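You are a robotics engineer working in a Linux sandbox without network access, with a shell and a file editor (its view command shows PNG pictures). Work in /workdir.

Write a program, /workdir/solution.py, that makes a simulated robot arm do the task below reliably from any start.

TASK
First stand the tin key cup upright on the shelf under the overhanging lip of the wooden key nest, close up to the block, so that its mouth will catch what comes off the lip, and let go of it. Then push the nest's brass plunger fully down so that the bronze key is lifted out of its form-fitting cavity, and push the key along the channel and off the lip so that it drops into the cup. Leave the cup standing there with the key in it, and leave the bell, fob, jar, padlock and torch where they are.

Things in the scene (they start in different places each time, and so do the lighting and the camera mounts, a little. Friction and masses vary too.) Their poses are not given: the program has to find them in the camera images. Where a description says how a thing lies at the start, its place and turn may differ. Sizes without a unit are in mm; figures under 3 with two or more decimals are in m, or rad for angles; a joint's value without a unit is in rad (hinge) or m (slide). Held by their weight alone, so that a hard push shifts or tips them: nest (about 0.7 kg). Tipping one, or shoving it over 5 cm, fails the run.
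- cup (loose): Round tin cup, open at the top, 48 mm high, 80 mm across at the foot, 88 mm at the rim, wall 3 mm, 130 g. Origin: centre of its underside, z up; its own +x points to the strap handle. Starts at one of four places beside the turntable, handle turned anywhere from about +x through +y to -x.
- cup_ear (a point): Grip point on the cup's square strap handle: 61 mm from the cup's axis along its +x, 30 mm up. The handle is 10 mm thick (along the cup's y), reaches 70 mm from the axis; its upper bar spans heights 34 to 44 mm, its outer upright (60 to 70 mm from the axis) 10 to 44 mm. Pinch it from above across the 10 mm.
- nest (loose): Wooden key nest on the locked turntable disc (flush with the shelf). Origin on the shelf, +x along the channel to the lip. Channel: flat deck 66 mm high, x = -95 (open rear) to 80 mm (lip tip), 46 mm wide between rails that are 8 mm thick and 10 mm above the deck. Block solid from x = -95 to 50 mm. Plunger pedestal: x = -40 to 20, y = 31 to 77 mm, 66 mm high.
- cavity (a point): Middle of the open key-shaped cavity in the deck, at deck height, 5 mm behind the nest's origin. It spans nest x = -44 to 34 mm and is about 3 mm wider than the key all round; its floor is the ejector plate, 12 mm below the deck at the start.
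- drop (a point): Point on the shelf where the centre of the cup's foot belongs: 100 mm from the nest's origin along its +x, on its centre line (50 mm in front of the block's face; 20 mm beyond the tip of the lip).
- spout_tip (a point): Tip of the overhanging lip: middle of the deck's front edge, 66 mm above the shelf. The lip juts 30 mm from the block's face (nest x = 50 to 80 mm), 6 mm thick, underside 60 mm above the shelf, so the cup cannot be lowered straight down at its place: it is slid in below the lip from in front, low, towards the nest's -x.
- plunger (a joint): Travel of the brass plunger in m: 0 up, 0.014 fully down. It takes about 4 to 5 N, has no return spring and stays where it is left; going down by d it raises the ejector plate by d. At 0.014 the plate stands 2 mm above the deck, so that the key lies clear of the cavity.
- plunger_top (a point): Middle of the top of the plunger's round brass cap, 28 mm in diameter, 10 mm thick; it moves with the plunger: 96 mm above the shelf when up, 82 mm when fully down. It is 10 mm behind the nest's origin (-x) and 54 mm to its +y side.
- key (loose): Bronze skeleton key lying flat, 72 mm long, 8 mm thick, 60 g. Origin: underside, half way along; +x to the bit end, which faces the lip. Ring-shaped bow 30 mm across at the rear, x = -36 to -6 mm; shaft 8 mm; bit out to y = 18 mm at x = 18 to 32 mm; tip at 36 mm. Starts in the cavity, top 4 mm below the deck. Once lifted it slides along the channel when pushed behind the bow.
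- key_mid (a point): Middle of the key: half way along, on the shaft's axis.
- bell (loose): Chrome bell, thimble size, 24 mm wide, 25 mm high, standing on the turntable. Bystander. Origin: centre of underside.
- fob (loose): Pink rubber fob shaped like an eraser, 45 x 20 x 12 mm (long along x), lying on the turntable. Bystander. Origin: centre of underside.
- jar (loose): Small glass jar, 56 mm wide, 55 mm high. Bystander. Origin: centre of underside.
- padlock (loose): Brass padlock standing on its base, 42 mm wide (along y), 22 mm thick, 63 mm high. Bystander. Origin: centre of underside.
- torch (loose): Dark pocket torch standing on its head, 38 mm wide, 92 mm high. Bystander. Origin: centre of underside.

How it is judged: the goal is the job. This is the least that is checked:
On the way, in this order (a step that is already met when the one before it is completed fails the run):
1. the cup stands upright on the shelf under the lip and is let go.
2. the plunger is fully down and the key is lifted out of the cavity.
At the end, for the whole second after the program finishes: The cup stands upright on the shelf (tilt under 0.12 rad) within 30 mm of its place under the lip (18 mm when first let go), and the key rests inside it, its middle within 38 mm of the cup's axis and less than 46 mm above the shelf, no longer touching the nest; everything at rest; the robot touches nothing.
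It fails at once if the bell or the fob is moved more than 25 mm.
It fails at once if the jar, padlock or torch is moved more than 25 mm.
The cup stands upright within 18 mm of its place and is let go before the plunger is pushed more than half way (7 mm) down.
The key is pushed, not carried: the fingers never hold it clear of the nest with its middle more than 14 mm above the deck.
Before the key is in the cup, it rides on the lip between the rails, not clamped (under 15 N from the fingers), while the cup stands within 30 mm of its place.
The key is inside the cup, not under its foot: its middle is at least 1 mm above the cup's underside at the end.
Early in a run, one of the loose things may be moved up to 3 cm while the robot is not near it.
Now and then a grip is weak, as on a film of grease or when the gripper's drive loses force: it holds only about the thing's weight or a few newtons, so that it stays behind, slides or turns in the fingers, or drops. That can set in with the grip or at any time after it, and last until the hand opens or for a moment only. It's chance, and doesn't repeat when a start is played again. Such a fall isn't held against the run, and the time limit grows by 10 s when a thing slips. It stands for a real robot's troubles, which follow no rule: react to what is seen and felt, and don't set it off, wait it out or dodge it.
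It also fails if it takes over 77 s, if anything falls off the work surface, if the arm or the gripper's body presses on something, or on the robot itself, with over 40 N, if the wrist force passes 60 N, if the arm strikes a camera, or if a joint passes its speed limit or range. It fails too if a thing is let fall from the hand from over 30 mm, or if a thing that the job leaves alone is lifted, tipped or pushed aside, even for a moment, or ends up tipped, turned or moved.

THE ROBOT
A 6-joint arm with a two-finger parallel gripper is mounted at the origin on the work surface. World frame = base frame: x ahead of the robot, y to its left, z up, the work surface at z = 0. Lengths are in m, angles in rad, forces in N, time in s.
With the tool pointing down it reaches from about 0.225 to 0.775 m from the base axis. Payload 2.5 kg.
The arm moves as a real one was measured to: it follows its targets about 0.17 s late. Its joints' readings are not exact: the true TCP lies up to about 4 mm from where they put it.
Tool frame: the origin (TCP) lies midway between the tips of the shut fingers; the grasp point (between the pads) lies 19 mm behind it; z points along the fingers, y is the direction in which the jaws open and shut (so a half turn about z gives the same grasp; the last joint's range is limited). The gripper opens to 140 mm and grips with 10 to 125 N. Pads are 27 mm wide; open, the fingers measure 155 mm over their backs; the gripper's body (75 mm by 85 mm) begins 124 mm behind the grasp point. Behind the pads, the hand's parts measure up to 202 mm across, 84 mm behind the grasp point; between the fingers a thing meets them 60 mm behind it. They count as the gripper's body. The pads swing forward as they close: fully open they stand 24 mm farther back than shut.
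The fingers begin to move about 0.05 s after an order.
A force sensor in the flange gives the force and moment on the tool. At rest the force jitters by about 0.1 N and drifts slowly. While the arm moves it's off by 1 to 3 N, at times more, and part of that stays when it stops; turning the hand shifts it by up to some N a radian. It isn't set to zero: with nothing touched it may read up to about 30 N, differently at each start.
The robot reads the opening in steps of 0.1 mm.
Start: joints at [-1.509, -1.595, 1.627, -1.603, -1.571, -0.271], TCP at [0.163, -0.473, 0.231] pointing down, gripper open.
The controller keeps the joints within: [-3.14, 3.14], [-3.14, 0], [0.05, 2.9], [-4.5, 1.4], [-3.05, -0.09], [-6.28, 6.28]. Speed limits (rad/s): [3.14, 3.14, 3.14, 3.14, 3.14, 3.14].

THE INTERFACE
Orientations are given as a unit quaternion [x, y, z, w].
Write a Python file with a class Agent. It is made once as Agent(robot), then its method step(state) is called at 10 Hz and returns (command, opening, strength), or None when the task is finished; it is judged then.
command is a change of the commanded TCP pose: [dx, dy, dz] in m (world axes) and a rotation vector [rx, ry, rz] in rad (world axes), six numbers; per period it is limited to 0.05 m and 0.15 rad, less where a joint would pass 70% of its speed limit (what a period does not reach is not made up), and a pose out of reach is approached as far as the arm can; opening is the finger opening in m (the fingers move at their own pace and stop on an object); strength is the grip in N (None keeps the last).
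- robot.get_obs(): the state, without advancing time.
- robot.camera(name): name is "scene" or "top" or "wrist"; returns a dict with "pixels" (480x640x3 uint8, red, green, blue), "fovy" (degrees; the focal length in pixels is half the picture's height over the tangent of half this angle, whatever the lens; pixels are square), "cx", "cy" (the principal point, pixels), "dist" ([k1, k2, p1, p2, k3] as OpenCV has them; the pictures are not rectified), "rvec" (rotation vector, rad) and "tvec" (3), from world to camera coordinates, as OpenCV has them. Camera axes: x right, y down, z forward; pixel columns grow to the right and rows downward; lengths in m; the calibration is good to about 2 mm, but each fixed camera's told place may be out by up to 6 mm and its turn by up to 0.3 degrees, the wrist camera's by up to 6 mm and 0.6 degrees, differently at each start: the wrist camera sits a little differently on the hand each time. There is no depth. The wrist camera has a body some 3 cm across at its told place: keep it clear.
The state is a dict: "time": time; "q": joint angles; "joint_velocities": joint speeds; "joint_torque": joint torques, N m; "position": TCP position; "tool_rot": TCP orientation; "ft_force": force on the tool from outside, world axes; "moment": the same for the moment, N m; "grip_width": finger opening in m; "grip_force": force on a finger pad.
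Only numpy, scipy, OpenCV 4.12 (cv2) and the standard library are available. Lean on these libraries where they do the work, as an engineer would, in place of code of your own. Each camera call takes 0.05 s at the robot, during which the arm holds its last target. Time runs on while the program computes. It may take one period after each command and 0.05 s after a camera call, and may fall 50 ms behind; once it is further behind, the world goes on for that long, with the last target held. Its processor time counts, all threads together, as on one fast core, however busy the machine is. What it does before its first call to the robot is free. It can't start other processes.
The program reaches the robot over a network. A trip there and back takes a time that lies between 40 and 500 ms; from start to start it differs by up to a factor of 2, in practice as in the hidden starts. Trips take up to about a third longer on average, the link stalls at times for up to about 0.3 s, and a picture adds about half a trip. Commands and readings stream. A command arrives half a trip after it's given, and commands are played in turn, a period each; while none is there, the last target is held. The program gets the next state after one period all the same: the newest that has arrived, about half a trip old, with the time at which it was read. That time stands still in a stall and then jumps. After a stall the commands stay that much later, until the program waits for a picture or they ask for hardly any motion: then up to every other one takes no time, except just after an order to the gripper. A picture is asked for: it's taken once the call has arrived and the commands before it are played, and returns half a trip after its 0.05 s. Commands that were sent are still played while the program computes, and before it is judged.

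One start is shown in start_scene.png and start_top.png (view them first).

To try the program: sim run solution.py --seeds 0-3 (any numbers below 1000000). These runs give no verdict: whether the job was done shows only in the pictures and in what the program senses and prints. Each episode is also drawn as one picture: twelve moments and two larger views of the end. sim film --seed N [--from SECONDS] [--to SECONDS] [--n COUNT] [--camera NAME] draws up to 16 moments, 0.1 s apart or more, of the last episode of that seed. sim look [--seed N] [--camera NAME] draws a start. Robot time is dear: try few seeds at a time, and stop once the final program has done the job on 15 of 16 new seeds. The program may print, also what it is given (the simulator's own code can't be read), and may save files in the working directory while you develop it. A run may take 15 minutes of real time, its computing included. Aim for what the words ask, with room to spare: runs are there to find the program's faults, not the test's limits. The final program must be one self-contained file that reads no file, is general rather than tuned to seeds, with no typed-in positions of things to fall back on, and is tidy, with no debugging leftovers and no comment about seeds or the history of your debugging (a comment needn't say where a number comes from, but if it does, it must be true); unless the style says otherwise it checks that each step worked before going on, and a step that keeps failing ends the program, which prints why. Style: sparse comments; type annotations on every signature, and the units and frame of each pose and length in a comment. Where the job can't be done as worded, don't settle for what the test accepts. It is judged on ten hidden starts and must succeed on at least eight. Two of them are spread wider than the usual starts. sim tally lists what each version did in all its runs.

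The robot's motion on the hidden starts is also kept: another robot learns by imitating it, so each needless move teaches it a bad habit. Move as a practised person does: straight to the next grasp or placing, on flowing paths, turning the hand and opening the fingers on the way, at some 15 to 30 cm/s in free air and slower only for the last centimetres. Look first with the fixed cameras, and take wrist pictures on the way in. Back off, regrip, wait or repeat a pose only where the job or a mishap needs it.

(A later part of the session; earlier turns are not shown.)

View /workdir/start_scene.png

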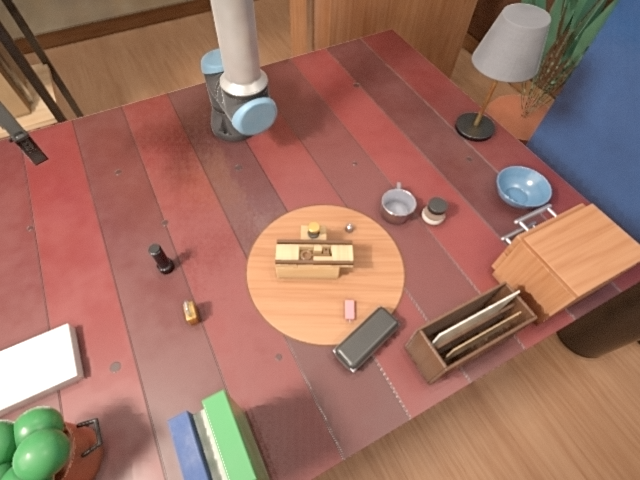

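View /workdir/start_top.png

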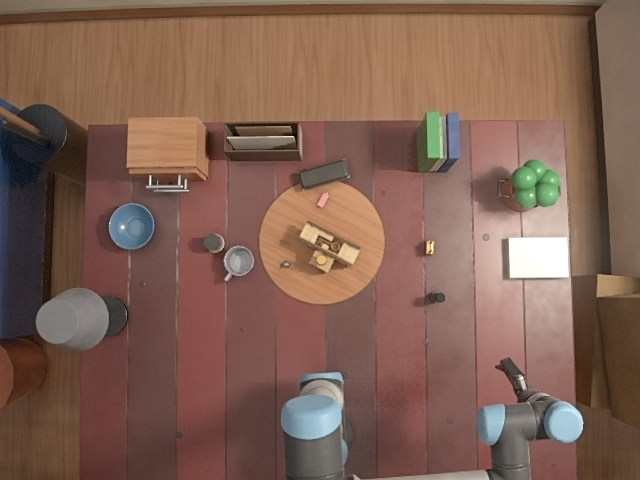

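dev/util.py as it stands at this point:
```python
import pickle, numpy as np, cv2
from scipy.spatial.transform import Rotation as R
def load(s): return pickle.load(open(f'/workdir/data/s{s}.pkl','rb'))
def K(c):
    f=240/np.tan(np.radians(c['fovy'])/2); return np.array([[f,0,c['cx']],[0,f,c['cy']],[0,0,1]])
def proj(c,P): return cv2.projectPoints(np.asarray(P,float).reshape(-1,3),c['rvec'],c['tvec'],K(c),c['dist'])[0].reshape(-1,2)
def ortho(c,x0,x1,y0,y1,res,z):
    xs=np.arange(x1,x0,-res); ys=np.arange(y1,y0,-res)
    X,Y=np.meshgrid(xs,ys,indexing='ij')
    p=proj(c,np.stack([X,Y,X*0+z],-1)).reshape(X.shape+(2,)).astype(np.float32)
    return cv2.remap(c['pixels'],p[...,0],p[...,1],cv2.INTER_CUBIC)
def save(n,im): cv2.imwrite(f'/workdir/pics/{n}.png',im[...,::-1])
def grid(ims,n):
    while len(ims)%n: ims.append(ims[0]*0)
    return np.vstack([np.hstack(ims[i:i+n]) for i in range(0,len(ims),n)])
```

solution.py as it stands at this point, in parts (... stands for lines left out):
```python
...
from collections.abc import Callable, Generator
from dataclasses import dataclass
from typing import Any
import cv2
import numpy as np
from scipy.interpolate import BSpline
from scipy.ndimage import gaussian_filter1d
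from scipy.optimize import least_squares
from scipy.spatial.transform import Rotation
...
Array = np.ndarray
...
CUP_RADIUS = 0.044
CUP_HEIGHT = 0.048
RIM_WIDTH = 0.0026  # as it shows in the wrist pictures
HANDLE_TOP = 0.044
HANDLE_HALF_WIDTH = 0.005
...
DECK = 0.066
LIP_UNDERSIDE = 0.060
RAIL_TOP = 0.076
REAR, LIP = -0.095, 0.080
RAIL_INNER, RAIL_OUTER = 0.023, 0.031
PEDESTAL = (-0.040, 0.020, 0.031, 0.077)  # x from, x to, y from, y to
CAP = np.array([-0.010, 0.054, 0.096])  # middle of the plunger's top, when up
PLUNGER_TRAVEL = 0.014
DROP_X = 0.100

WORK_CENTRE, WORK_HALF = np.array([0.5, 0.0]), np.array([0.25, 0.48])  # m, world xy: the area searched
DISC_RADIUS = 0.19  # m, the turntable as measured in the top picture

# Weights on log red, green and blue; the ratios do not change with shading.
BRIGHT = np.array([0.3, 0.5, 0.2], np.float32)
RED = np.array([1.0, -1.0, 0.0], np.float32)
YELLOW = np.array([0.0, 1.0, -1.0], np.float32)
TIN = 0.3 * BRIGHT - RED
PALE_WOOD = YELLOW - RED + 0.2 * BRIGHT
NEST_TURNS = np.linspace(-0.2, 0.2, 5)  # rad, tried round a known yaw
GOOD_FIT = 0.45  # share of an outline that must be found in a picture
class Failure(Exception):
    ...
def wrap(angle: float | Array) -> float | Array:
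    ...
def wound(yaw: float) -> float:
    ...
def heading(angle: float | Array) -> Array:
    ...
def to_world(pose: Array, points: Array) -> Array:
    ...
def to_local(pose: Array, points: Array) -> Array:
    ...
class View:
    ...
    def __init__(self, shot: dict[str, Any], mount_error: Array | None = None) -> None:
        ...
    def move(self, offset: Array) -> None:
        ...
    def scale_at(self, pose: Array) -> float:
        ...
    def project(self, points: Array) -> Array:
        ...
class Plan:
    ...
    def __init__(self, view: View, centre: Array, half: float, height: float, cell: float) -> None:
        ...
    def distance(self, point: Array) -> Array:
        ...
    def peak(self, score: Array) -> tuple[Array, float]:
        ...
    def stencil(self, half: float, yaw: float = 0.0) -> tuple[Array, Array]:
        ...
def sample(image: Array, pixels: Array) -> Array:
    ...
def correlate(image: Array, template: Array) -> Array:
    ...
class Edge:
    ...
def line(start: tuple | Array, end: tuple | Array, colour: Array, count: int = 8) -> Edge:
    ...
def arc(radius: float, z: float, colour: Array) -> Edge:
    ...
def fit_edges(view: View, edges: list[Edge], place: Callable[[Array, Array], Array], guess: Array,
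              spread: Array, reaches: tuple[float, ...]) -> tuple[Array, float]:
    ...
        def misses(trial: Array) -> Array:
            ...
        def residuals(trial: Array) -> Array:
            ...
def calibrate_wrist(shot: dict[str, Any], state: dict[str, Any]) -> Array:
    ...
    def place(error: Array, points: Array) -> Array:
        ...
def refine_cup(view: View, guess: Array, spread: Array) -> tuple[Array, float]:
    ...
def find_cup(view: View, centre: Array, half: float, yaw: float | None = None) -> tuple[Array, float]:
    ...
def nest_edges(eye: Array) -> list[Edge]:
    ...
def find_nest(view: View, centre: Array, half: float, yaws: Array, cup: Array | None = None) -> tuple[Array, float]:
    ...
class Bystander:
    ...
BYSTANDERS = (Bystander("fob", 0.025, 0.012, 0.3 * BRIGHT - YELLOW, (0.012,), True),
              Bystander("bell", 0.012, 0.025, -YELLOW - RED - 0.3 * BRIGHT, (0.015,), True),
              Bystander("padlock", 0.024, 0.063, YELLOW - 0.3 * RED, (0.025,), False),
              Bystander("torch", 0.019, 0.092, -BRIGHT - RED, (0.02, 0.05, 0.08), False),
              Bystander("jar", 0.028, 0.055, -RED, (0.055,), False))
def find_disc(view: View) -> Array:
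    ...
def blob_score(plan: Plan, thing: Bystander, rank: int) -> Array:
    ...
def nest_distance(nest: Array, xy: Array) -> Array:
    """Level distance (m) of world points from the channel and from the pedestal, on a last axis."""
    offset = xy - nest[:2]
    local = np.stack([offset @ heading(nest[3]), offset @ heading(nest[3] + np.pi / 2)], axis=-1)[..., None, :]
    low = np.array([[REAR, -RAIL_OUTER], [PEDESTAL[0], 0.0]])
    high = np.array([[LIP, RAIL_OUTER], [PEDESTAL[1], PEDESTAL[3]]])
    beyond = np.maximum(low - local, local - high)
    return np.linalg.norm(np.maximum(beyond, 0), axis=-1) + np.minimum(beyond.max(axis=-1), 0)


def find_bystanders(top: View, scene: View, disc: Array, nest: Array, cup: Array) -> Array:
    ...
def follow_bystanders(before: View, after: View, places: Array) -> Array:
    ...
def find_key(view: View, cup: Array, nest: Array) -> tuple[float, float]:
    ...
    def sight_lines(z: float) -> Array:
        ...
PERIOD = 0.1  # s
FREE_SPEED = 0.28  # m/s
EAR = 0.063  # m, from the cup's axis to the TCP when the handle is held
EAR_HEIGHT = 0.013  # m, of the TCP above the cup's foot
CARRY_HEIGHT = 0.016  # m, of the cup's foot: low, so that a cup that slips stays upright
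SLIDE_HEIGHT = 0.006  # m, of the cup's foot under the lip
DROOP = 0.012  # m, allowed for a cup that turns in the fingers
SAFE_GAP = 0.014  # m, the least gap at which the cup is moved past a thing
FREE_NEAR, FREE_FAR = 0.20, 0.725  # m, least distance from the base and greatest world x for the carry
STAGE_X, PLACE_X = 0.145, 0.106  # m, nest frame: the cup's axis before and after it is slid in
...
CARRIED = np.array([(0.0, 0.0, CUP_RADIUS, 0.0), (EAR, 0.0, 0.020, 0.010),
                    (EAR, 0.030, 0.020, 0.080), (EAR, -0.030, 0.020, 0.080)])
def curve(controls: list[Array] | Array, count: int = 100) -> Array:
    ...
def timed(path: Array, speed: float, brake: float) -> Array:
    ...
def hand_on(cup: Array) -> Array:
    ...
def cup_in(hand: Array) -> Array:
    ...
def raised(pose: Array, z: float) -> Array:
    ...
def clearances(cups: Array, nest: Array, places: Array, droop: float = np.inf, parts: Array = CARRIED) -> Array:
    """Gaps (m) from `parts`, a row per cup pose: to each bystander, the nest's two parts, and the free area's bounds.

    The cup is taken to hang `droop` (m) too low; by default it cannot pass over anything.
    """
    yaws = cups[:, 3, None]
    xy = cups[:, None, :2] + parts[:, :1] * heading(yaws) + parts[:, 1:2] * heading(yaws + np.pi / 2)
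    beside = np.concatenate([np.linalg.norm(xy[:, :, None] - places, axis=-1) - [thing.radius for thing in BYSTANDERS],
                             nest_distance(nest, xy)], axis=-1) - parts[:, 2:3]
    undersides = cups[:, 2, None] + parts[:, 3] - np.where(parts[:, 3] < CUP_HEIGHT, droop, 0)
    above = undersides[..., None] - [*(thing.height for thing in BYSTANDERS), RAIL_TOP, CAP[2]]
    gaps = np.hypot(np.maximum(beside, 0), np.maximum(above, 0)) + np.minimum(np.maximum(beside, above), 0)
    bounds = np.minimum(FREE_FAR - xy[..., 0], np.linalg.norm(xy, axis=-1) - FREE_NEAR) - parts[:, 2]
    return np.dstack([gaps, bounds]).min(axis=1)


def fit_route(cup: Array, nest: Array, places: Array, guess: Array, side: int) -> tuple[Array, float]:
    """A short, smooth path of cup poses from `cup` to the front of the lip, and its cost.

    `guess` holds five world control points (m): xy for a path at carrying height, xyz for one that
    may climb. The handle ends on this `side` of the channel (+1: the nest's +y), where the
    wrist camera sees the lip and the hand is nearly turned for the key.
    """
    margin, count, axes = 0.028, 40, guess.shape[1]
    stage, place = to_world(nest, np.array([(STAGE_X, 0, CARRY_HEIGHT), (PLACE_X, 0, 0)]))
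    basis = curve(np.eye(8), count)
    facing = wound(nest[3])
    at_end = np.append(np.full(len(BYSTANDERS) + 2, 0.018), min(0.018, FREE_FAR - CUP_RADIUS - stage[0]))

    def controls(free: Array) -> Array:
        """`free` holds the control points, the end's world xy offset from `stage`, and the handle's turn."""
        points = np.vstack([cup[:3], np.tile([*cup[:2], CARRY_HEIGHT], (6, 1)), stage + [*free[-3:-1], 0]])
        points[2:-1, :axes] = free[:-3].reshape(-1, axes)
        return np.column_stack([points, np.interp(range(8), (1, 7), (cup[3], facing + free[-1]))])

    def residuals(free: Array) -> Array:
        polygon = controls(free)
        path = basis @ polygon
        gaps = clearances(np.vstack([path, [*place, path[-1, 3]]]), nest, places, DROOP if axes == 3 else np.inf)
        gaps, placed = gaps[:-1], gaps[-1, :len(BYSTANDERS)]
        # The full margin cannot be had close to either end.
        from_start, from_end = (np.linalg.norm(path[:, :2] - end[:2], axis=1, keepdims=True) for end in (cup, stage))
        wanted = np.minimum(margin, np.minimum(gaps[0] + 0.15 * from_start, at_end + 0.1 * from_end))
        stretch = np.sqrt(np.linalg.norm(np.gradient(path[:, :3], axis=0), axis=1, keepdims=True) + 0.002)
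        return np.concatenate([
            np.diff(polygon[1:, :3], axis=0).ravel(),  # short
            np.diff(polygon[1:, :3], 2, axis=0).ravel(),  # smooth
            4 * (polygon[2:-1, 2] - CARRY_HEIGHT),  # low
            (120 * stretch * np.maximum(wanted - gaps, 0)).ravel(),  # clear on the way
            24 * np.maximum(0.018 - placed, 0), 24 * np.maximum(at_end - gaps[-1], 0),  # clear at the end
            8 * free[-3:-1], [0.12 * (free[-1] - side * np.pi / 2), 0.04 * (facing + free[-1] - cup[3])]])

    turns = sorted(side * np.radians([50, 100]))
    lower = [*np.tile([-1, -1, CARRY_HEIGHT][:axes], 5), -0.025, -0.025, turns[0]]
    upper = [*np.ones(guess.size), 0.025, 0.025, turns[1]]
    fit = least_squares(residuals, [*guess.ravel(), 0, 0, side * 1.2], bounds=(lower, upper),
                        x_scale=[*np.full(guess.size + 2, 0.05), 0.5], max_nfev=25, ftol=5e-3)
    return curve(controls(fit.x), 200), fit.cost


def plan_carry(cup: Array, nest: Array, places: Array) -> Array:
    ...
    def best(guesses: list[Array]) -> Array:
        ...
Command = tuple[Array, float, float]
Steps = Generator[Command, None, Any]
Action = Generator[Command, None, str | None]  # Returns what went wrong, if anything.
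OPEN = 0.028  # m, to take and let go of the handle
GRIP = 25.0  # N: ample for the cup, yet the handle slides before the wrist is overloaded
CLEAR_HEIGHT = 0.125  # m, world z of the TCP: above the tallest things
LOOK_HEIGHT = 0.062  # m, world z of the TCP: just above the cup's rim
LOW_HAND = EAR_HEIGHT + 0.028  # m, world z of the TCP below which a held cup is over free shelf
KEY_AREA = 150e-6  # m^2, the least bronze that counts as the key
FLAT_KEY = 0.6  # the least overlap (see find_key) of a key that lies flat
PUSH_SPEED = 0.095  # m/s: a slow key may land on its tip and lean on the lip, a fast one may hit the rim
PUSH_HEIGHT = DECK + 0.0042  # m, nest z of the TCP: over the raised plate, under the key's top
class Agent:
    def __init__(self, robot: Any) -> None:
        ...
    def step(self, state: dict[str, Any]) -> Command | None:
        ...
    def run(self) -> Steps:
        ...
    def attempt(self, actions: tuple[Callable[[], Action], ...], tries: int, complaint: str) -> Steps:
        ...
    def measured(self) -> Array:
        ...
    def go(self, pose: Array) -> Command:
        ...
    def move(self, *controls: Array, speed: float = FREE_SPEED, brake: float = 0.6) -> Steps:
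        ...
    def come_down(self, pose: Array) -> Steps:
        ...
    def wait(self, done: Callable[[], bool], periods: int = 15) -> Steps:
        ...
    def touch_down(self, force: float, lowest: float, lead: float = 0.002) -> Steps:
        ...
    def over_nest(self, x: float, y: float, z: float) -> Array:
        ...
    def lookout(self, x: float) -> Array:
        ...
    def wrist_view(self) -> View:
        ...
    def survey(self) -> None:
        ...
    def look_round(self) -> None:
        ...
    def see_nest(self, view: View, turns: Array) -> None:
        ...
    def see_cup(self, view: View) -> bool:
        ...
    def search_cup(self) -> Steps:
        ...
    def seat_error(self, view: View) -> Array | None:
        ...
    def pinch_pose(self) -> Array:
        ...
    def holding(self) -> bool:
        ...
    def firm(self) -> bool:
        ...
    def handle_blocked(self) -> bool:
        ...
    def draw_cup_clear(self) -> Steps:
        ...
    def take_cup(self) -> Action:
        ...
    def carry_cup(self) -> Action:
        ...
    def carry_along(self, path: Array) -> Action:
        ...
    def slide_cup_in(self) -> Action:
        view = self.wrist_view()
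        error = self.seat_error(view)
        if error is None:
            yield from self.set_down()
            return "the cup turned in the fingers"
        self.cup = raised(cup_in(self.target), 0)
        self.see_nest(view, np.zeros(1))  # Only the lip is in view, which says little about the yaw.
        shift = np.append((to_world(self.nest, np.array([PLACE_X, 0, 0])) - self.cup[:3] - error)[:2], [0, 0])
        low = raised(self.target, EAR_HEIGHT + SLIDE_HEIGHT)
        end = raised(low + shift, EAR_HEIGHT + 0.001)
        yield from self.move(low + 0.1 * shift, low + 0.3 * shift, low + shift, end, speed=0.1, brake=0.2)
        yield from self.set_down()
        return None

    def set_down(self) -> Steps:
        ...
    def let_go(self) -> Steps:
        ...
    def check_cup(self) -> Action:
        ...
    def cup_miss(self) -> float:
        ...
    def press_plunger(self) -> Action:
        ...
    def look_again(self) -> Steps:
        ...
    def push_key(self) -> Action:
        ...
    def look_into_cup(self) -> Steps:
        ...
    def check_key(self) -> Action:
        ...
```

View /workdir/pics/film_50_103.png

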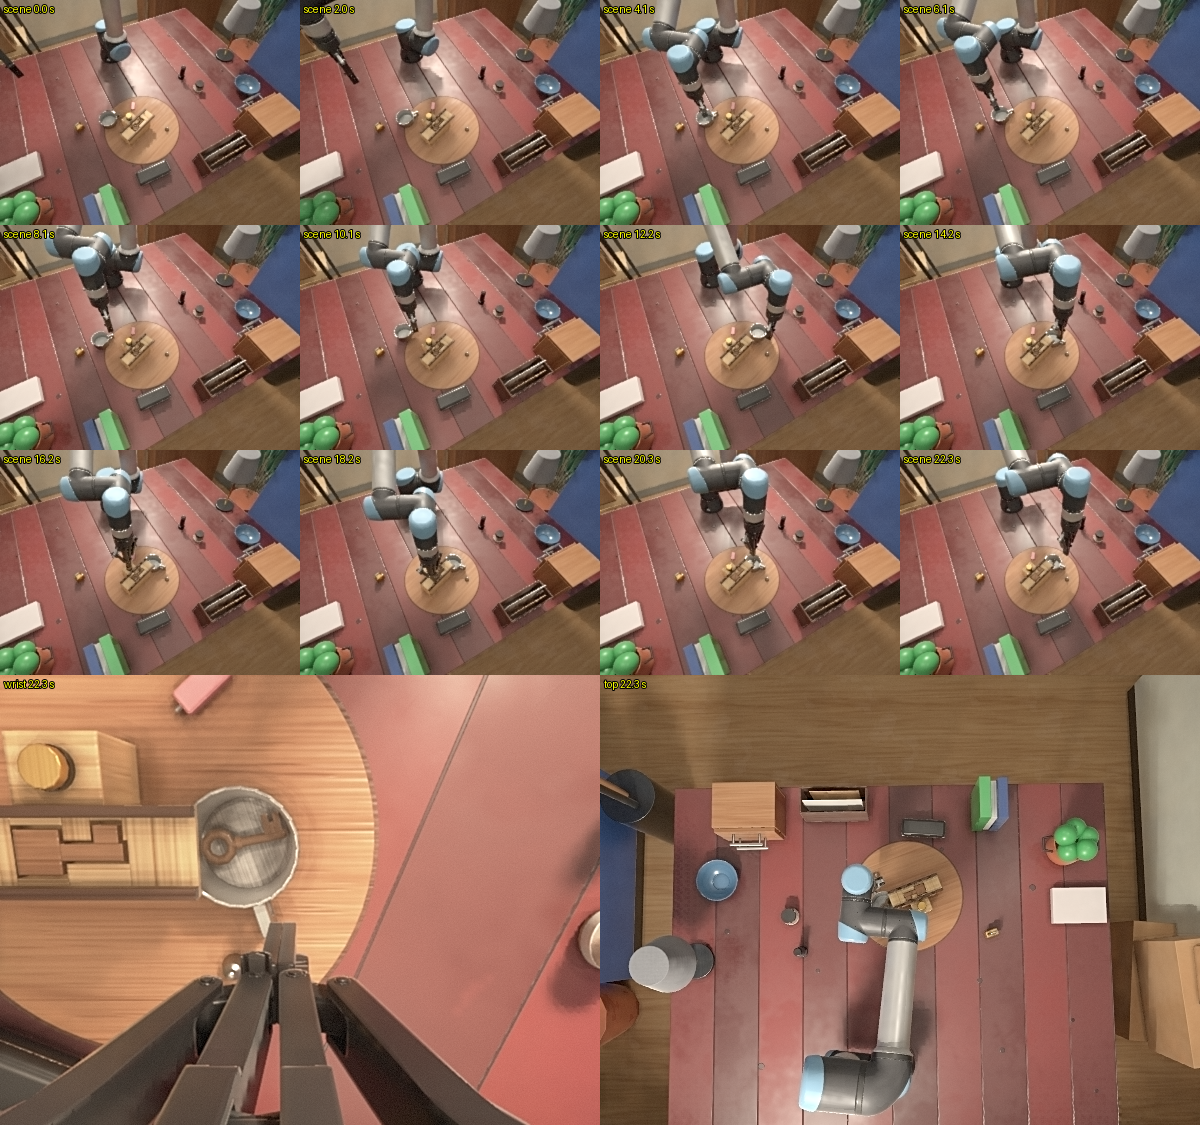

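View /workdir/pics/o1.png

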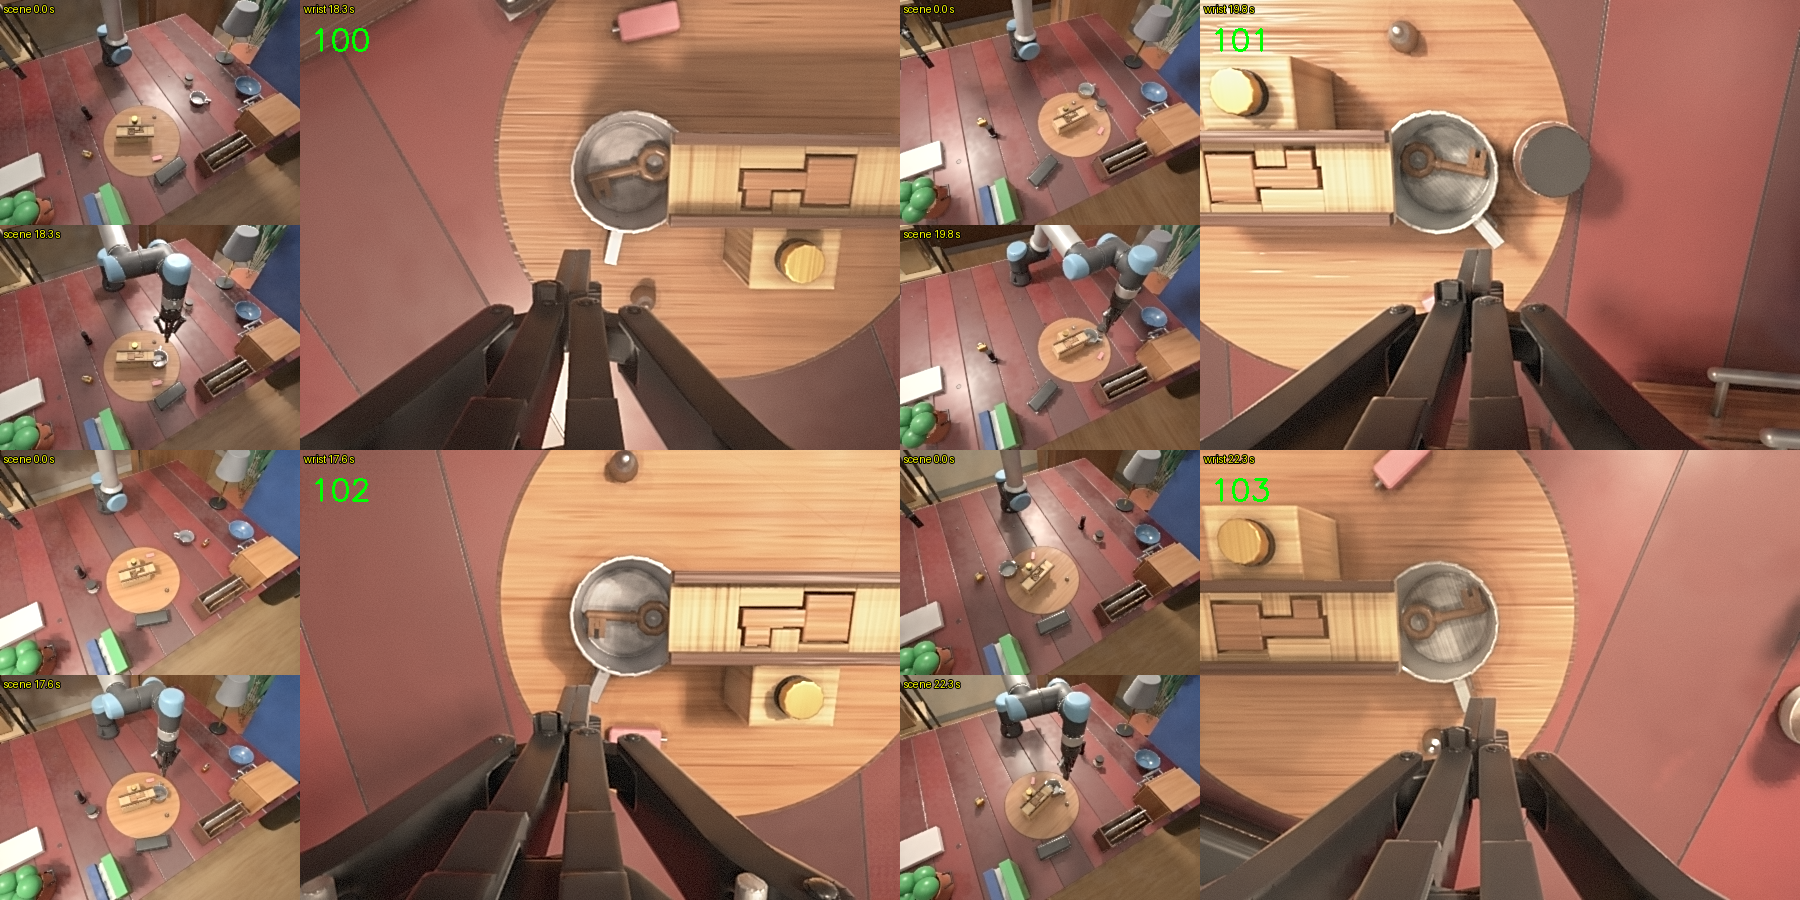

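```bash
cd /workdir && sim tally | tail -3; sim look --seed 103 --camera top; sim film --seed 101 --from 5 --to 12.5 --n 16 --camera wrist
```

```text
version 7, dev/f2.py: 1 runs, on seeds 40; peak wrist force 24 N, highest fall 9 mm, largest shift of a thing to be left alone 0 mm
version 8, dev/f2.py: 1 runs, on seeds 40; peak wrist force 24 N, highest fall 8 mm, largest shift of a thing to be left alone 0 mm
version 9, solution.py as it stands: 4 runs, on seeds 100-103; peak wrist force 20 N, highest fall 16 mm, largest shift of a thing to be left alone 0 mm
picture: /workdir/pics/look_5.png
picture: /workdir/pics/part_3_101.png
```

View /workdir/pics/look_5.png

View /workdir/pics/part_3_101.png

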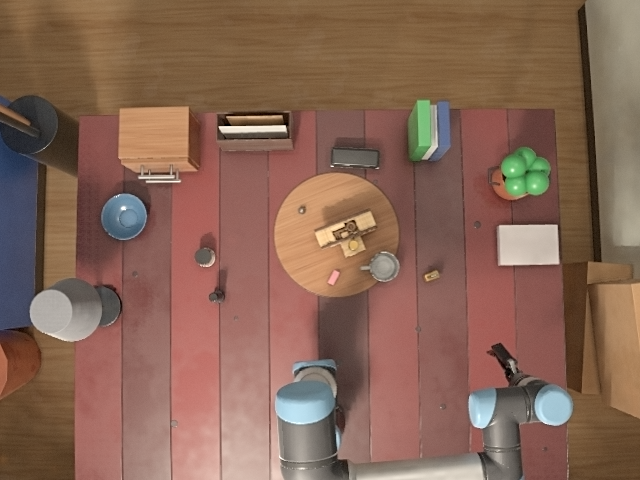

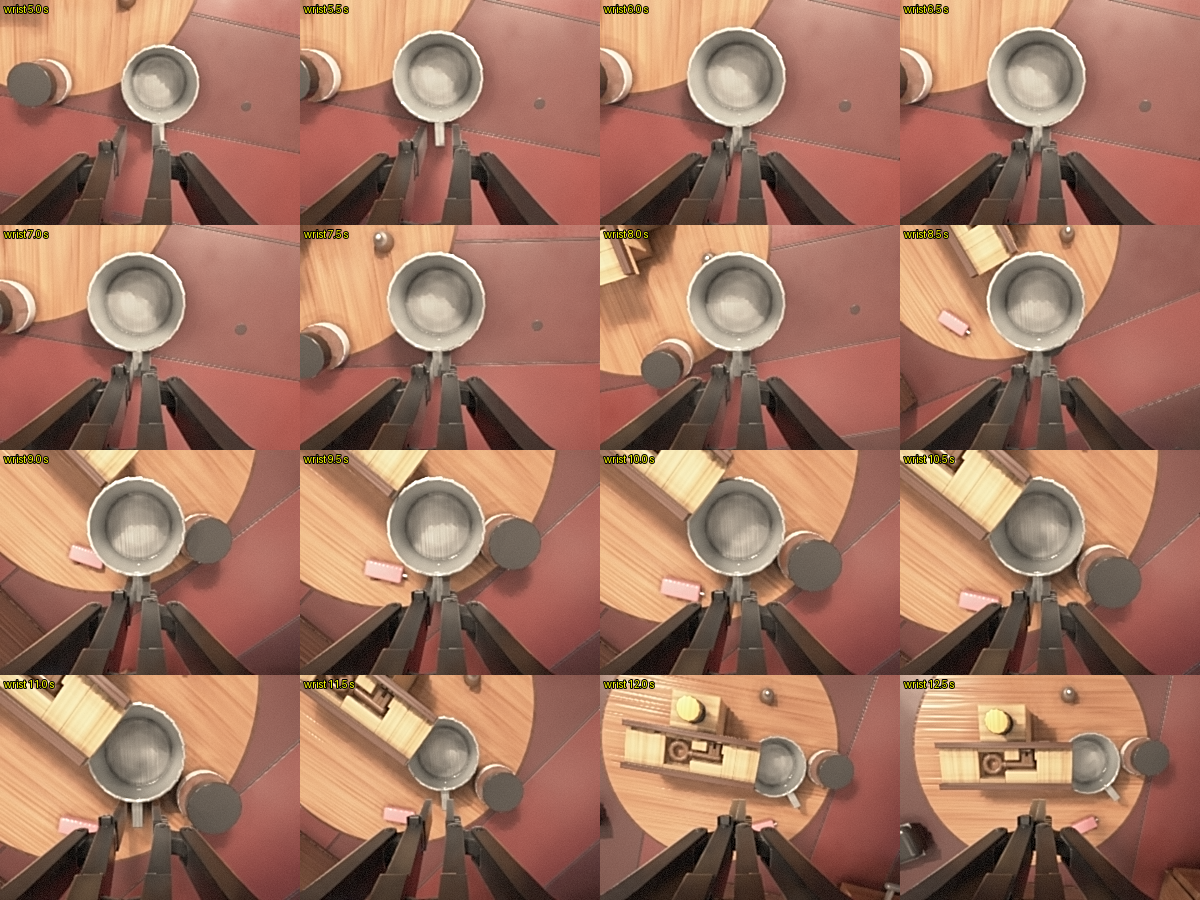

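```bash
cd /workdir && cat dev/cap.py dev/st.py dev/r.py; for s in 101 103; do sim run dev/cap.py --seeds $s | tail -3; ls -t data | head -2; done
```

```text
import pickle, os, time, numpy as np
class Agent:
    def __init__(self, robot):
        self.r=robot
    def step(self, state):
        d={'state':state}
        for n in ('top','scene','wrist'):
            d[n]=self.r.camera(n)
        i=len([f for f in os.listdir('/workdir/data') if f.startswith('cap')])
        pickle.dump(d,open(f'/workdir/data/cap_{time.time_ns()}_{os.getpid()}.pkl','wb'))
        print(state)
        for n in ('top','scene','wrist'):
            print(n,{k:v for k,v in d[n].items() if k!='pixels'})
        print(self.r.get_obs()['time'], [a for a in dir(self.r) if not a.startswith('_')])
        return None
# planner stress test: logged layouts, jittered
from util import *
import sys,glob; sys.path.insert(0,'..')
from solution import *
import pickle,time
D=pickle.load(open('layouts.pkl','rb'))
L=pickle.load(open('../data/log30.pkl','rb')); g=lambda k:[c for n,i,c in L['pics'] if n==k][0]
top,sc=View(g('top')),View(g('scene')); disc=find_disc(top); nest,_=find_nest(top,disc,.07,np.radians(np.arange(0,360,6))); n2,_=find_nest(sc,nest,.03,nest[3]+NEST_TURNS); sc.move(nest[:3]-n2[:3]); cup,_=find_cup(top,WORK_CENTRE,.48)
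D.append((nest,cup,find_bystanders(top,sc,disc,nest,cup)))
rng=np.random.default_rng(1); n=0; climbs=0; T=[]; ims=[]
for rep in range(6):
  for s,(nest,cup,b) in enumerate(D):
    cup=cup.copy(); b=b.copy()
    if rep: cup[:2]+=rng.uniform(-.03,.03,2); cup[3]=rng.uniform(0,6.3); b[2:]+=rng.uniform(-.04,.04,(3,2))
    cup[3]=wound(cup[3]); g0=clearances(cup[None],nest,b)[0,:-1].min()
    if g0<.005: continue
    t=time.process_time(); p=plan_carry(cup,nest,b); T.append(time.process_time()-t)
    g=clearances(p,nest,b,DROOP); n+=1; climbs+=p[:,2].max()>.03
    i,j=np.unravel_index(g[:,:-1].argmin(),g[:,:-1].shape)
    if g[i,j]<min(.012,g0-.002) or g[:,-1].min()<-.015 or (rep==0 and s in(11,24,15)): print(rep,s,f'gap {g[i,j]*1e3:.0f} at {i} obj {j} start {g0*1e3:.0f} bound {g[:,-1].min()*1e3:.0f} zmax {p[:,2].max()*1e3:.0f}',np.round(to_local(nest,p[-1,:3])*1e3),np.round(to_local(nest,[*b[min(j,4)],0])*1e3))
print(n,climbs,np.mean(T),np.max(T))
from util import *
import sys; sys.path.insert(0,'..')
from solution import *
ims=[]
for s in sys.argv[1:]:
    L=pickle.load(open(f'../data/log{s}.pkl','rb')); pics=L['pics']
    t=[c for n,i,c in pics if n=='top'][0]
    im=ortho(t,0.2,0.84,-0.48,0.48,0.0015,0.03); im=np.pad(im,((0,480-len(im)),(0,0),(0,0)))[:,:640].copy()
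    P=lambda p:(int((0.48-p[1])/.0015),int((0.84-p[0])/.0015))
    for st,h in list(zip(L['states'],L['targets']))[::2]:
        if abs(st['grip_width']-.009)<.002 and st['grip_force']>5:
            c=cup_in(h[:4]); col=(0,255,0) if c[2]<.025 else (255,255,0) if c[2]<.06 else (255,0,255)
            cv2.circle(im,P(c),29,col,1); cv2.line(im,P(c),P(h),col,1)
    w=[c['pixels'] for n,i,c in pics if n=='wrist']
    ims+=[im,w[2],w[-3]]
save('o1',grid(ims,3))
    wrist {'fovy': 53.93493531335945, 'cx': 319.9291763202585, 'cy': 245.99415857246254, 'dist': array([-0.01749695,  0.        ,  0.        ,  0.        ,  0.        ]), 'rvec': array([-0.51058987,  3.0442007 ,  0.34074042]), 'tvec': array([-0.01202028,  0.45903782,  0.57129567])}
    0.4 ['Unreachable', 'camera', 'get_obs']
1 run
cap_1799216882628913646_4958.pkl
log40.pkl
    wrist {'fovy': 53.93493531335945, 'cx': 319.9291763202585, 'cy': 245.99415857246254, 'dist': array([-0.01749695,  0.        ,  0.        ,  0.        ,  0.        ]), 'rvec': array([-0.51058986,  3.04420069,  0.34074043]), 'tvec': array([-0.0120177 ,  0.45904035,  0.57129625])}
    0.4 ['Unreachable', 'camera', 'get_obs']
1 run
cap_1799216885464996627_5098.pkl
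cap_1799216882628913646_4958.pkl
```

```bash
cd /workdir && mv data/cap_1799216882628913646_4958.pkl data/s101.pkl; mv data/cap_1799216885464996627_5098.pkl data/s103.pkl; cd dev; cat > q.py <<'EOF'
from util import *
import sys; sys.path.insert(0,'..')
from solution import *
np.set_printoptions(precision=0,suppress=True,linewidth=220)
class Rb:
    def __init__(s,d): s.d=d
    def camera(s,n): return s.d[n]
def sv(s):
    d=load(s); a=Agent(Rb(d)); a.state=d['state']; a.target=a.measured(); a.survey(); return a
if __name__=='__main__':
  for s in [*range(24),101,103]:
    a=sv(s); loc=to_local(a.nest,np.c_[a.places,np.zeros(5)])[:,:2]
    d=np.linalg.norm(loc-[.1,0],axis=1)-[b.radius for b in BYSTANDERS]-.044
    k=2+d[2:].argmin()
    print(s,'nearest tall',BYSTANDERS[k].name,loc[k]*1e3,round(d[k]*1e3),'fob',loc[0]*1e3,'bell',loc[1]*1e3,'nest',a.nest[:2]*1e3,round(wrap(a.nest[3])*57.3))
  a=sv(101); cup=a.cup.copy(); cup[3]=wound(cup[3]); p=plan_carry(cup,a.nest,a.places)
  g=clearances(p,a.nest,a.places,0.)
  for i in [*range(0,200,15),199]: print(to_local(a.nest,p[i,:3])*1e3,round(wrap(p[i,3]-a.nest[3])*57.3),g[i]*1e3)
EOF
python3 q.py
```

```text
0 nearest tall padlock [-208.   -1.] 240 fob [ 85. -91.] bell [101. 102.] nest [ 592. -136.] 62
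1 nearest tall torch [-161.  126.] 227 fob [ 71. 116.] bell [  85. -113.] nest [616. -80.] 116
2 nearest tall padlock [-164. -124.] 224 fob [  66. -100.] bell [ 77. 114.] nest [ 480. -128.] 66
3 nearest tall jar [-163.   -1.] 191 fob [  99. -116.] bell [ 77. 110.] nest [ 530. -126.] 95
4 nearest tall padlock [385. 114.] 239 fob [ 74. 117.] bell [ 102. -103.] nest [519. -54.] 66
5 nearest tall padlock [292. 171.] 189 fob [ 55. -95.] bell [ 78. 123.] nest [653. -42.] 78
6 nearest tall padlock [256. -40.] 93 fob [  93. -109.] bell [ 51. 124.] nest [495.  31.] 83
7 nearest tall padlock [284. 225.] 223 fob [ 68. 104.] bell [  99. -107.] nest [648. -38.] 74
8 nearest tall jar [353.  41.] 184 fob [  61. -107.] bell [ 60. 106.] nest [506. -15.] 106
9 nearest tall torch [ 250. -107.] 121 fob [  52. -105.] bell [ 52. 115.] nest [501. -10.] 106
10 nearest tall jar [322.  91.] 167 fob [ 88. 117.] bell [ 75. -92.] nest [551.  -5.] 70
11 nearest tall padlock [235.  54.] 78 fob [ 91. 105.] bell [ 107. -102.] nest [521.  18.] 63
12 nearest tall torch [-234.   47.] 274 fob [ 57. 104.] bell [103. -99.] nest [642. -53.] 72
13 nearest tall torch [245. 196.] 181 fob [ 58. 107.] bell [105. -96.] nest [635.   7.] 76
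14 nearest tall padlock [284. -48.] 122 fob [ 88. 113.] bell [  77. -106.] nest [613.  18.] 111
15 nearest tall torch [230.  78.] 89 fob [ 79. 117.] bell [ 78. -97.] nest [544. 107.] 64
16 nearest tall torch [347. 128.] 215 fob [ 60. 113.] bell [ 51. -99.] nest [599. -66.] 81
17 nearest tall padlock [343. 200.] 247 fob [ 57. 120.] bell [  96. -113.] nest [534. -10.] 83
18 nearest tall padlock [-114. -134.] 184 fob [104. 116.] bell [  77. -110.] nest [ 488. -118.] 66
19 nearest tall padlock [322. 149.] 199 fob [ 73. 108.] bell [ 66. -98.] nest [553. -78.] 65
20 nearest tall padlock [360.   5.] 192 fob [  94. -108.] bell [ 70. 105.] nest [532. -80.] 91
21 nearest tall jar [265.  52.] 100 fob [ 109. -105.] bell [111. 101.] nest [514.  17.] 66
22 nearest tall jar [272.  87.] 120 fob [ 80. 104.] bell [  53. -107.] nest [653.  64.] 98
23 nearest tall jar [-148.  -73.] 186 fob [ 52. 106.] bell [  94. -111.] nest [ 533. -112.] 67
101 nearest tall jar [186.  15.] 16 fob [ 105. -111.] bell [ 77. 101.] nest [604.  80.] 95
103 nearest tall jar [406. -71.] 242 fob [ 77. 123.] bell [  94. -106.] nest [571. -73.] 110
[172. 128.   0.] 6 [179.  43. 515. 484.  42.  90. 116. 220.]
[170. 132.  13.] 5 [182.  42. 513. 481.  46.  91. 115. 224.]
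[164. 140.  21.] 1 [189.  39. 506. 476.  55.  94. 113. 232.]
[157. 147.  28.] -4 [195.  37. 498. 470.  63.  95. 110. 234.]
[151. 148.  37.] -8 [196.  34. 492. 464.  66.  93. 105. 230.]
[146. 142.  50.] -11 [191.  35. 488. 458.  61.  85.  98. 219.]
[143. 127.  64.] -15 [179.  42. 487. 455.  49.  70.  88. 200.]
[141. 103.  78.] -18 [162.  54. 489. 453.  36.  51.  80. 173.]
[142.  72.  90.] -22 [141.  66. 497. 455.  35.  33.  78. 139.]
[144.  35.  94.] -26 [116.  79. 509. 462.  39.  27.  80.  99.]
[145.   0.  91.] -29 [ 93.  93. 520. 469.  36.  26.  81.  62.]
[142. -25.  78.] -34 [ 70. 101. 527. 473.  23.  18.  81.  33.]
[136. -36.  55.] -39 [ 45.  97. 525. 470.   0.  12.  77.  18.]
[130. -29.  25.] -47 [ 21.  84. 517. 462.  -1.   6.  70.  20.]
[129. -24.  16.] -50 [ 22.  79. 514. 460.  -3.   5.  67.  24.]
```

```bash
cd /workdir && cp solution.py dev/old.py && python3 - <<'EOF'
s=open('solution.py').read()
def R(a,b):
    global s
    assert s.count(a)==1,(s.count(a),a)
    s=s.replace(a,b)
R("""PLUNGER_TRAVEL = 0.014
""","""# The channel, the pedestal and the cap with some room round it: x from, y from, x to, y to, top.
NEST_BOXES = np.array([(REAR, -RAIL_OUTER, LIP, RAIL_OUTER, RAIL_TOP),
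                       (PEDESTAL[0], 0.0, PEDESTAL[1], PEDESTAL[3], DECK),
                       (*(CAP[:2] - 0.017), *(CAP[:2] + 0.017), CAP[2])])
PLUNGER_TRAVEL = 0.014
""")
R("from the channel and from the pedestal, on a last axis","from each of NEST_BOXES, on a last axis")
R("""    low = np.array([[REAR, -RAIL_OUTER], [PEDESTAL[0], 0.0]])
    high = np.array([[LIP, RAIL_OUTER], [PEDESTAL[1], PEDESTAL[3]]])
    beyond = np.maximum(low - local, local - high)
""","""    beyond = np.maximum(NEST_BOXES[:, :2] - local, local - NEST_BOXES[:, 2:4])
""")
R("to each bystander, the nest's two parts, and the free area's bounds","to each bystander, each of NEST_BOXES, and the free area's bounds")
R("RAIL_TOP, CAP[2]]\n","*NEST_BOXES[:, 4]]\n")
R("""    at_end = np.append(np.full(len(BYSTANDERS) + 2, 0.018), min(0.018, FREE_FAR - CUP_RADIUS - stage[0]))
""","""    at_end = np.full(len(BYSTANDERS) + len(NEST_BOXES) + 1, 0.018)
    at_end[-1] = min(0.018, FREE_FAR - CUP_RADIUS - stage[0])
    nest_axes = heading(nest[3] + np.array([0, np.pi / 2]))
""")
R("the end's world xy offset from `stage`","the end's offset from `stage` (m, nest xy)")
R("stage + [*free[-3:-1], 0]])","stage + [*free[-3:-1] @ nest_axes, 0]])")
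R("""        from_start, from_end = (np.linalg.norm(path[:, :2] - end[:2], axis=1, keepdims=True) for end in (cup, stage))
""","""        from_start, from_end = (np.linalg.norm(path[:, :2] - end, axis=1, keepdims=True) for end in path[[0, -1], :2])
""")
R("""            8 * free[-3:-1], [0.12""","""            [8, 3] * free[-3:-1], [0.12""")
R("-0.025, -0.025, turns[0]]","-0.025, -0.06, turns[0]]")
R("0.025, 0.025, turns[1]]","0.025, 0.06, turns[1]]")
open('solution.py','w').write(s)
EOF
cd dev; cat > q2.py <<'EOF'
from q import *
import importlib, time, solution, old
from multiprocessing import Pool
A=[sv(s) for s in [*range(24),101,103]]
def true_gaps(M,p,nest,b):
    place=to_world(nest,np.array([PLACE_X,0,0])); sh=np.r_[(place-p[-1,:3])[:2],0,0]; low=raised(p[-1],SLIDE_HEIGHT)
    sl=curve([p[-1],low+.1*sh,low+.3*sh,low+sh,raised(low+sh,.001)])
    g=solution.clearances(p,nest,b,0.); gs=solution.clearances(sl,nest,b,0.)
    lip=np.maximum(gs[:,5],LIP_UNDERSIDE-CUP_HEIGHT-sl[:,2])
    return min(g[:,:5].min(),gs[:,:5].min()),min(g[:,5:8].min(),1),lip.min()
def one(k):
    rng=np.random.default_rng(k); a=A[k%26]; b=a.places.copy(); cup=a.cup.copy(); cup[3]=wound(cup[3])
    if k>=26:
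        j=rng.integers(2,5); an=rng.uniform(-.9,.9); gap=rng.uniform(.014,.06)
        b[j]=to_world(a.nest,np.r_[[.1,0]+(gap+.044+BYSTANDERS[j].radius)*heading(an),0])[:2]
        if solution.clearances(cup[None],a.nest,b)[0,:5].min()<.015 or np.linalg.norm(b[:2]-b[j],axis=1).min()<.05: return None
    out=[]
    for M in (old,solution):
        t=time.process_time(); p=M.plan_carry(cup,a.nest,b); t=time.process_time()-t
        out.append([*true_gaps(M,p,a.nest,b),p[:,2].max(),abs(to_local(a.nest,p[-1,:3])[1]),t])
    return out
if __name__=='__main__':
    print('103 blocked',A[-1].handle_blocked(),clearances(A[-1].cup[None],A[-1].nest,A[-1].places,parts=CARRIED[1:])*1e3)
    with Pool(4) as P: r=P.map(one,range(150))
    for name,rr in (('real',r[:26]),('tight',r[26:])):
        x=np.array([o for o in rr if o])*1e3; print(name,len(x))
        for i in (0,1):
            print(' ',['old','new'][i],'byst',np.percentile(x[:,i,0],[0,5,20,50]),'nest',np.percentile(x[:,i,1],[0,5,20,50]),'lip',np.percentile(x[:,i,2],[0,5,50]),'climbs',(x[:,i,3]>30).sum(),'yoff',np.percentile(x[:,i,4],[50,90,100]),'ms',np.percentile(x[:,i,5],[50,100]))
    print(np.array(r[24])*1e3)
EOF
python3 q2.py
```

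```text
103 blocked False [[ 47. 211. 160. 388. 415.  47.  14.   7. 218.]]
real 26
  old byst [-3.  9. 17. 18.] nest [ 5. 10. 21. 22.] lip [3. 6. 6.] climbs 2 yoff [ 1.  3. 24.] ms [171. 630.]
  new byst [-2.  9. 18. 18.] nest [ 7. 14. 21. 22.] lip [5. 6. 6.] climbs 3 yoff [10. 37. 60.] ms [182. 892.]
tight 117
  old byst [-8. -5.  5. 13.] nest [ 2.  6.  9. 17.] lip [1. 3. 6.] climbs 49 yoff [16. 26. 34.] ms [433. 763.]
  new byst [-21.   2.   9.  16.] nest [ 6.  8. 14. 19.] lip [2. 5. 6.] climbs 40 yoff [26. 58. 60.] ms [249. 866.]
[[ -3.   5.   3.  94.  24. 630.]
 [ -2.  12.   5.  57.  60. 892.]]
```

```bash
cd /workdir && python3 - <<'EOF'
s=open('solution.py').read()
def R(a,b):
    global s
    assert s.count(a)==1,(s.count(a),a)
    s=s.replace(a,b)
R("""        gaps = clearances(np.vstack([path, [*place, path[-1, 3]]]), nest, places, DROOP if axes == 3 else np.inf)
        gaps, placed = gaps[:-1], gaps[-1, :len(BYSTANDERS)]
""","""        slide = np.linspace(path[-1], [*place, path[-1, 3]], 4)[1:]
        gaps = clearances(np.vstack([path, slide]), nest, places, DROOP if axes == 3 else np.inf)
        gaps, slide_gaps = gaps[:count], gaps[count:, :len(BYSTANDERS)].min(axis=0)
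""")
R("24 * np.maximum(0.018 - placed, 0)","24 * np.maximum(0.018 - slide_gaps, 0)")
open('solution.py','w').write(s)
EOF
cd dev; cat >> q2.py <<'EOF'
    for k,o in enumerate(r):
        if o and o[1][0]<.005: print(k,np.array(o)*1e3)
EOF
python3 q2.py; python3 - <<'EOF'
from q import *
a=sv(101); cup=a.cup.copy(); cup[3]=wound(cup[3]); p=plan_carry(cup,a.nest,a.places)
g=clearances(p,a.nest,a.places,0.)
for i in [*range(0,200,15),199]: print(to_local(a.nest,p[i,:3])*1e3,round(wrap(p[i,3]-a.nest[3])*57.3),g[i]*1e3)
EOF
```

```text
103 blocked False [[ 47. 211. 160. 388. 415.  47.  14.   7. 218.]]
real 26
  old byst [-3.  9. 17. 18.] nest [ 5. 10. 21. 22.] lip [3. 6. 6.] climbs 2 yoff [ 1.  3. 24.] ms [186. 673.]
  new byst [ 0.  9. 18. 18.] nest [ 7. 12. 21. 22.] lip [4. 6. 6.] climbs 3 yoff [10. 37. 60.] ms [ 214. 1024.]
tight 117
  old byst [-8. -5.  5. 13.] nest [ 2.  6.  9. 17.] lip [1. 3. 6.] climbs 49 yoff [16. 26. 34.] ms [453. 814.]
  new byst [-6.  5. 10. 16.] nest [ 5.  7. 14. 18.] lip [2. 5. 6.] climbs 40 yoff [26. 58. 60.] ms [ 280. 1048.]
[[  -3.    5.    3.   94.   24.  654.]
 [   0.    9.    4.   57.   60. 1024.]]
24 [[  -3.    5.    3.   94.   24.  654.]
 [   0.    9.    4.   57.   60. 1024.]]
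59 [[ -8.   6.   3. 104.   3. 526.]
 [ -5.   5.   3. 106.   8. 616.]]
64 [[ -7.   3.   1.  17.  20. 770.]
 [  5.  13.   5.  17.  60. 813.]]
100 [[ -3.   4.   3.  56.   9. 469.]
 [  3.  12.   5.  51.  54. 631.]]
102 [[ -3.   4.   2.  90.  24. 799.]
 [  0.   9.   4.  57.  60. 852.]]
104 [[ -2.   8.   4. 135.  16. 556.]
 [  1.   6.   4.  98.  18. 593.]]
143 [[ -2.  10.   5. 110.   7. 431.]
 [ -6.  16.   6. 112.  17. 511.]]
[172. 128.   0.] 6 [179.  43. 515. 484.  42.  90. 116. 131. 220.]
[173. 126.  12.] 9 [178.  43. 516. 484.  40.  89. 117. 131. 219.]
[174. 123.  16.] 14 [175.  44. 518. 486.  37.  88. 117. 131. 216.]
[175. 119.  18.] 20 [172.  44. 520. 487.  33.  86. 117. 131. 212.]
[175. 116.  20.] 25 [169.  43. 520. 486.  30.  83. 116. 130. 209.]
[173. 113.  25.] 29 [166.  40. 518. 484.  28.  80. 113. 127. 206.]
[168. 111.  32.] 34 [163.  36. 514. 480.  26.  75. 108. 122. 203.]
[161. 107.  41.] 39 [159.  32. 508. 473.  24.  67. 100. 114. 199.]
[151. 102.  49.] 43 [154.  30. 499. 463.  22.  57.  90. 104. 193.]
[139.  96.  55.] 48 [147.  31. 488. 451.  22.  44.  77.  91. 185.]
[129.  88.  57.] 53 [139.  32. 480. 442.  21.  31.  66.  79. 176.]
[125.  79.  52.] 59 [128.  27. 478. 438.  17.  22.  61.  74. 167.]
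[126.  70.  40.] 66 [116.  15. 481. 440.  10.  16.  62.  75. 158.]
[126.  62.  22.] 76 [106.   6. 481. 440.   5.  11.  62.  75. 150.]
[125.  60.  16.] 80 [103.   7. 475. 439.   4.   9.  61.  74. 148.]
```

```bash
cd /workdir && python3 - <<'EOF'
s=open('solution.py').read()
def R(a,b):
    global s
    assert s.count(a)==1,(s.count(a),a)
    s=s.replace(a,b)
R("""def fit_route(""",'''def slide_controls(start: Array, shift: Array, nest: Array) -> Array:
    """Control poses that lower a cup at pose `start` and slide it by `shift` (m, world xy) under the lip.

    A slide from one side bows towards the block, away from what stands in front of the lip.
    """
    along = heading(nest[3]) * (shift @ heading(nest[3]))
    offsets = np.array([0.1 * shift, 0.3 * shift + 0.35 * along, shift, shift])
    heights = [SLIDE_HEIGHT, SLIDE_HEIGHT, SLIDE_HEIGHT, 0.001]
    return np.vstack([start, np.column_stack([start[:2] + offsets, heights, np.full(4, start[3])])])


def fit_route(''')
R("""        slide = np.linspace(path[-1], [*place, path[-1, 3]], 4)[1:]
""","""        slide = slide_basis @ slide_controls(path[-1], place[:2] - path[-1, :2], nest)
""")
R("    basis = curve(np.eye(8), count)\n","    basis, slide_basis = curve(np.eye(8), count), curve(np.eye(5), 7)[1:]\n")
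R("[8, 3] * free","[8, 4.5] * free")
R("""        shift = np.append((to_world(self.nest, np.array([PLACE_X, 0, 0])) - self.cup[:3] - error)[:2], [0, 0])
        low = raised(self.target, EAR_HEIGHT + SLIDE_HEIGHT)
        end = raised(low + shift, EAR_HEIGHT + 0.001)
        yield from self.move(low + 0.1 * shift, low + 0.3 * shift, low + shift, end, speed=0.1, brake=0.2)
""","""        shift = to_world(self.nest, np.array([PLACE_X, 0, 0])) - self.cup[:3] - error
        controls = slide_controls(self.cup, shift[:2], self.nest)[1:]
        yield from self.move(*(self.target + control - cup_in(self.target) for control in controls), speed=0.1, brake=0.2)
""")
R("""        yield from self.move(*(self.target + control - cup_in(self.target) for control in controls), speed=0.1, brake=0.2)
""","""        yield from self.move(*(controls + self.target - cup_in(self.target)), speed=0.1, brake=0.2)
""")
open('solution.py','w').write(s)
s=open('dev/q2.py').read()
s=s.replace("    g=solution.clearances(p","    if M is solution: sl=curve(slide_controls(p[-1],sh[:2],nest))\n    g=solution.clearances(p",1)
open('dev/q2.py','w').write(s)
EOF
cd dev; python3 q2.py
```

```text
103 blocked False [[ 47. 211. 160. 388. 415.  47.  14.   7. 218.]]
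real 26
  old byst [-3.  9. 17. 18.] nest [ 5. 10. 21. 22.] lip [3. 6. 6.] climbs 2 yoff [ 1.  3. 24.] ms [170. 623.]
  new byst [ 2.  8. 18. 18.] nest [ 7. 13. 21. 22.] lip [4. 6. 6.] climbs 4 yoff [ 5. 11. 60.] ms [197. 905.]
tight 117
  old byst [-8. -5.  5. 13.] nest [ 2.  6.  9. 17.] lip [1. 3. 6.] climbs 49 yoff [16. 26. 34.] ms [441. 789.]
  new byst [-10.   5.  11.  16.] nest [ 5.  7. 14. 18.] lip [2. 4. 6.] climbs 40 yoff [23. 56. 60.] ms [ 276. 1085.]
[[ -3.   5.   3.  94.  24. 623.]
 [  2.  11.   4.  57.  60. 905.]]
24 [[ -3.   5.   3.  94.  24. 623.]
 [  2.  11.   4.  57.  60. 905.]]
59 [[ -8.   6.   3. 104.   3. 514.]
 [ -6.   5.   3. 104.   9. 542.]]
100 [[ -3.   4.   3.  56.   9. 453.]
 [  3.   9.   3.  52.  48. 630.]]
102 [[ -3.   4.   2.  90.  24. 789.]
 [  2.  11.   4.  57.  60. 931.]]
104 [[ -2.   8.   4. 135.  16. 543.]
 [  2.   5.   2.  97.  17. 636.]]
126 [[  1.  16.   6. 139.   6. 485.]
 [  3.  46.   6.  99.  12. 546.]]
143 [[ -2.  10.   5. 110.   7. 430.]
 [-10.  29.   6. 110.   7. 560.]]
```

```bash
cd /workdir && sed -i 's/\[\*guess.ravel(), 0, 0, side \* 1.2\]/[*guess.ravel(), 0, side * 0.02, side * 1.2]/' solution.py; cd dev; cat >> q2.py <<'EOF'
    for k,o in enumerate(r[:26]):
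        if o[1][3]>.03 or o[0][3]>.03 or o[1][0]<.014: print('real',k,np.array(o).ravel()*1e3)
EOF
python3 q2.py
```

```text
103 blocked False [[ 47. 211. 160. 388. 415.  47.  14.   7. 218.]]
real 26
  old byst [-3.  9. 17. 18.] nest [ 5. 10. 21. 22.] lip [3. 6. 6.] climbs 2 yoff [ 1.  3. 24.] ms [164. 616.]
  new byst [ 2.  8. 16. 18.] nest [ 7. 13. 21. 22.] lip [4. 6. 6.] climbs 3 yoff [ 6. 11. 60.] ms [197. 880.]
tight 117
  old byst [-8. -5.  5. 13.] nest [ 2.  6.  9. 17.] lip [1. 3. 6.] climbs 49 yoff [16. 26. 34.] ms [436. 765.]
  new byst [-4.  5. 11. 17.] nest [ 4.  7. 13. 18.] lip [2. 4. 6.] climbs 39 yoff [23. 54. 60.] ms [283. 953.]
[[ -3.   5.   3.  94.  24. 609.]
 [  2.  11.   4.  57.  60. 792.]]
24 [[ -3.   5.   3.  94.  24. 609.]
 [  2.  11.   4.  57.  60. 792.]]
59 [[ -8.   6.   3. 104.   3. 493.]
 [ -4.   4.   2. 106.   9. 633.]]
100 [[ -3.   4.   3.  56.   9. 432.]
 [  3.   9.   3.  53.  48. 516.]]
102 [[ -3.   4.   2.  90.  24. 764.]
 [  2.  11.   4.  57.  60. 811.]]
104 [[ -2.   8.   4. 135.  16. 519.]
 [  3.   5.   2.  99.  17. 631.]]
126 [[  1.  16.   6. 139.   6. 480.]
 [ -1.  11.   4. 108.  40. 632.]]
143 [[ -2.  10.   5. 110.   7. 438.]
 [ -1.   9.   4. 111.   8. 533.]]
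real 11 [ 15.  19.   6.  16.   0. 278.  18.  21.   6.  51.   6. 880.]
real 15 [ 25.  23.   6.  94.   1. 616.  25.  22.   6.  94.   9. 732.]
real 19 [  7.  24.   6.  16.   2. 163.   7.  23.   6.  16.   7. 183.]
real 24 [ -3.   5.   3.  94.  24. 609.   2.  11.   4.  57.  60. 792.]
```

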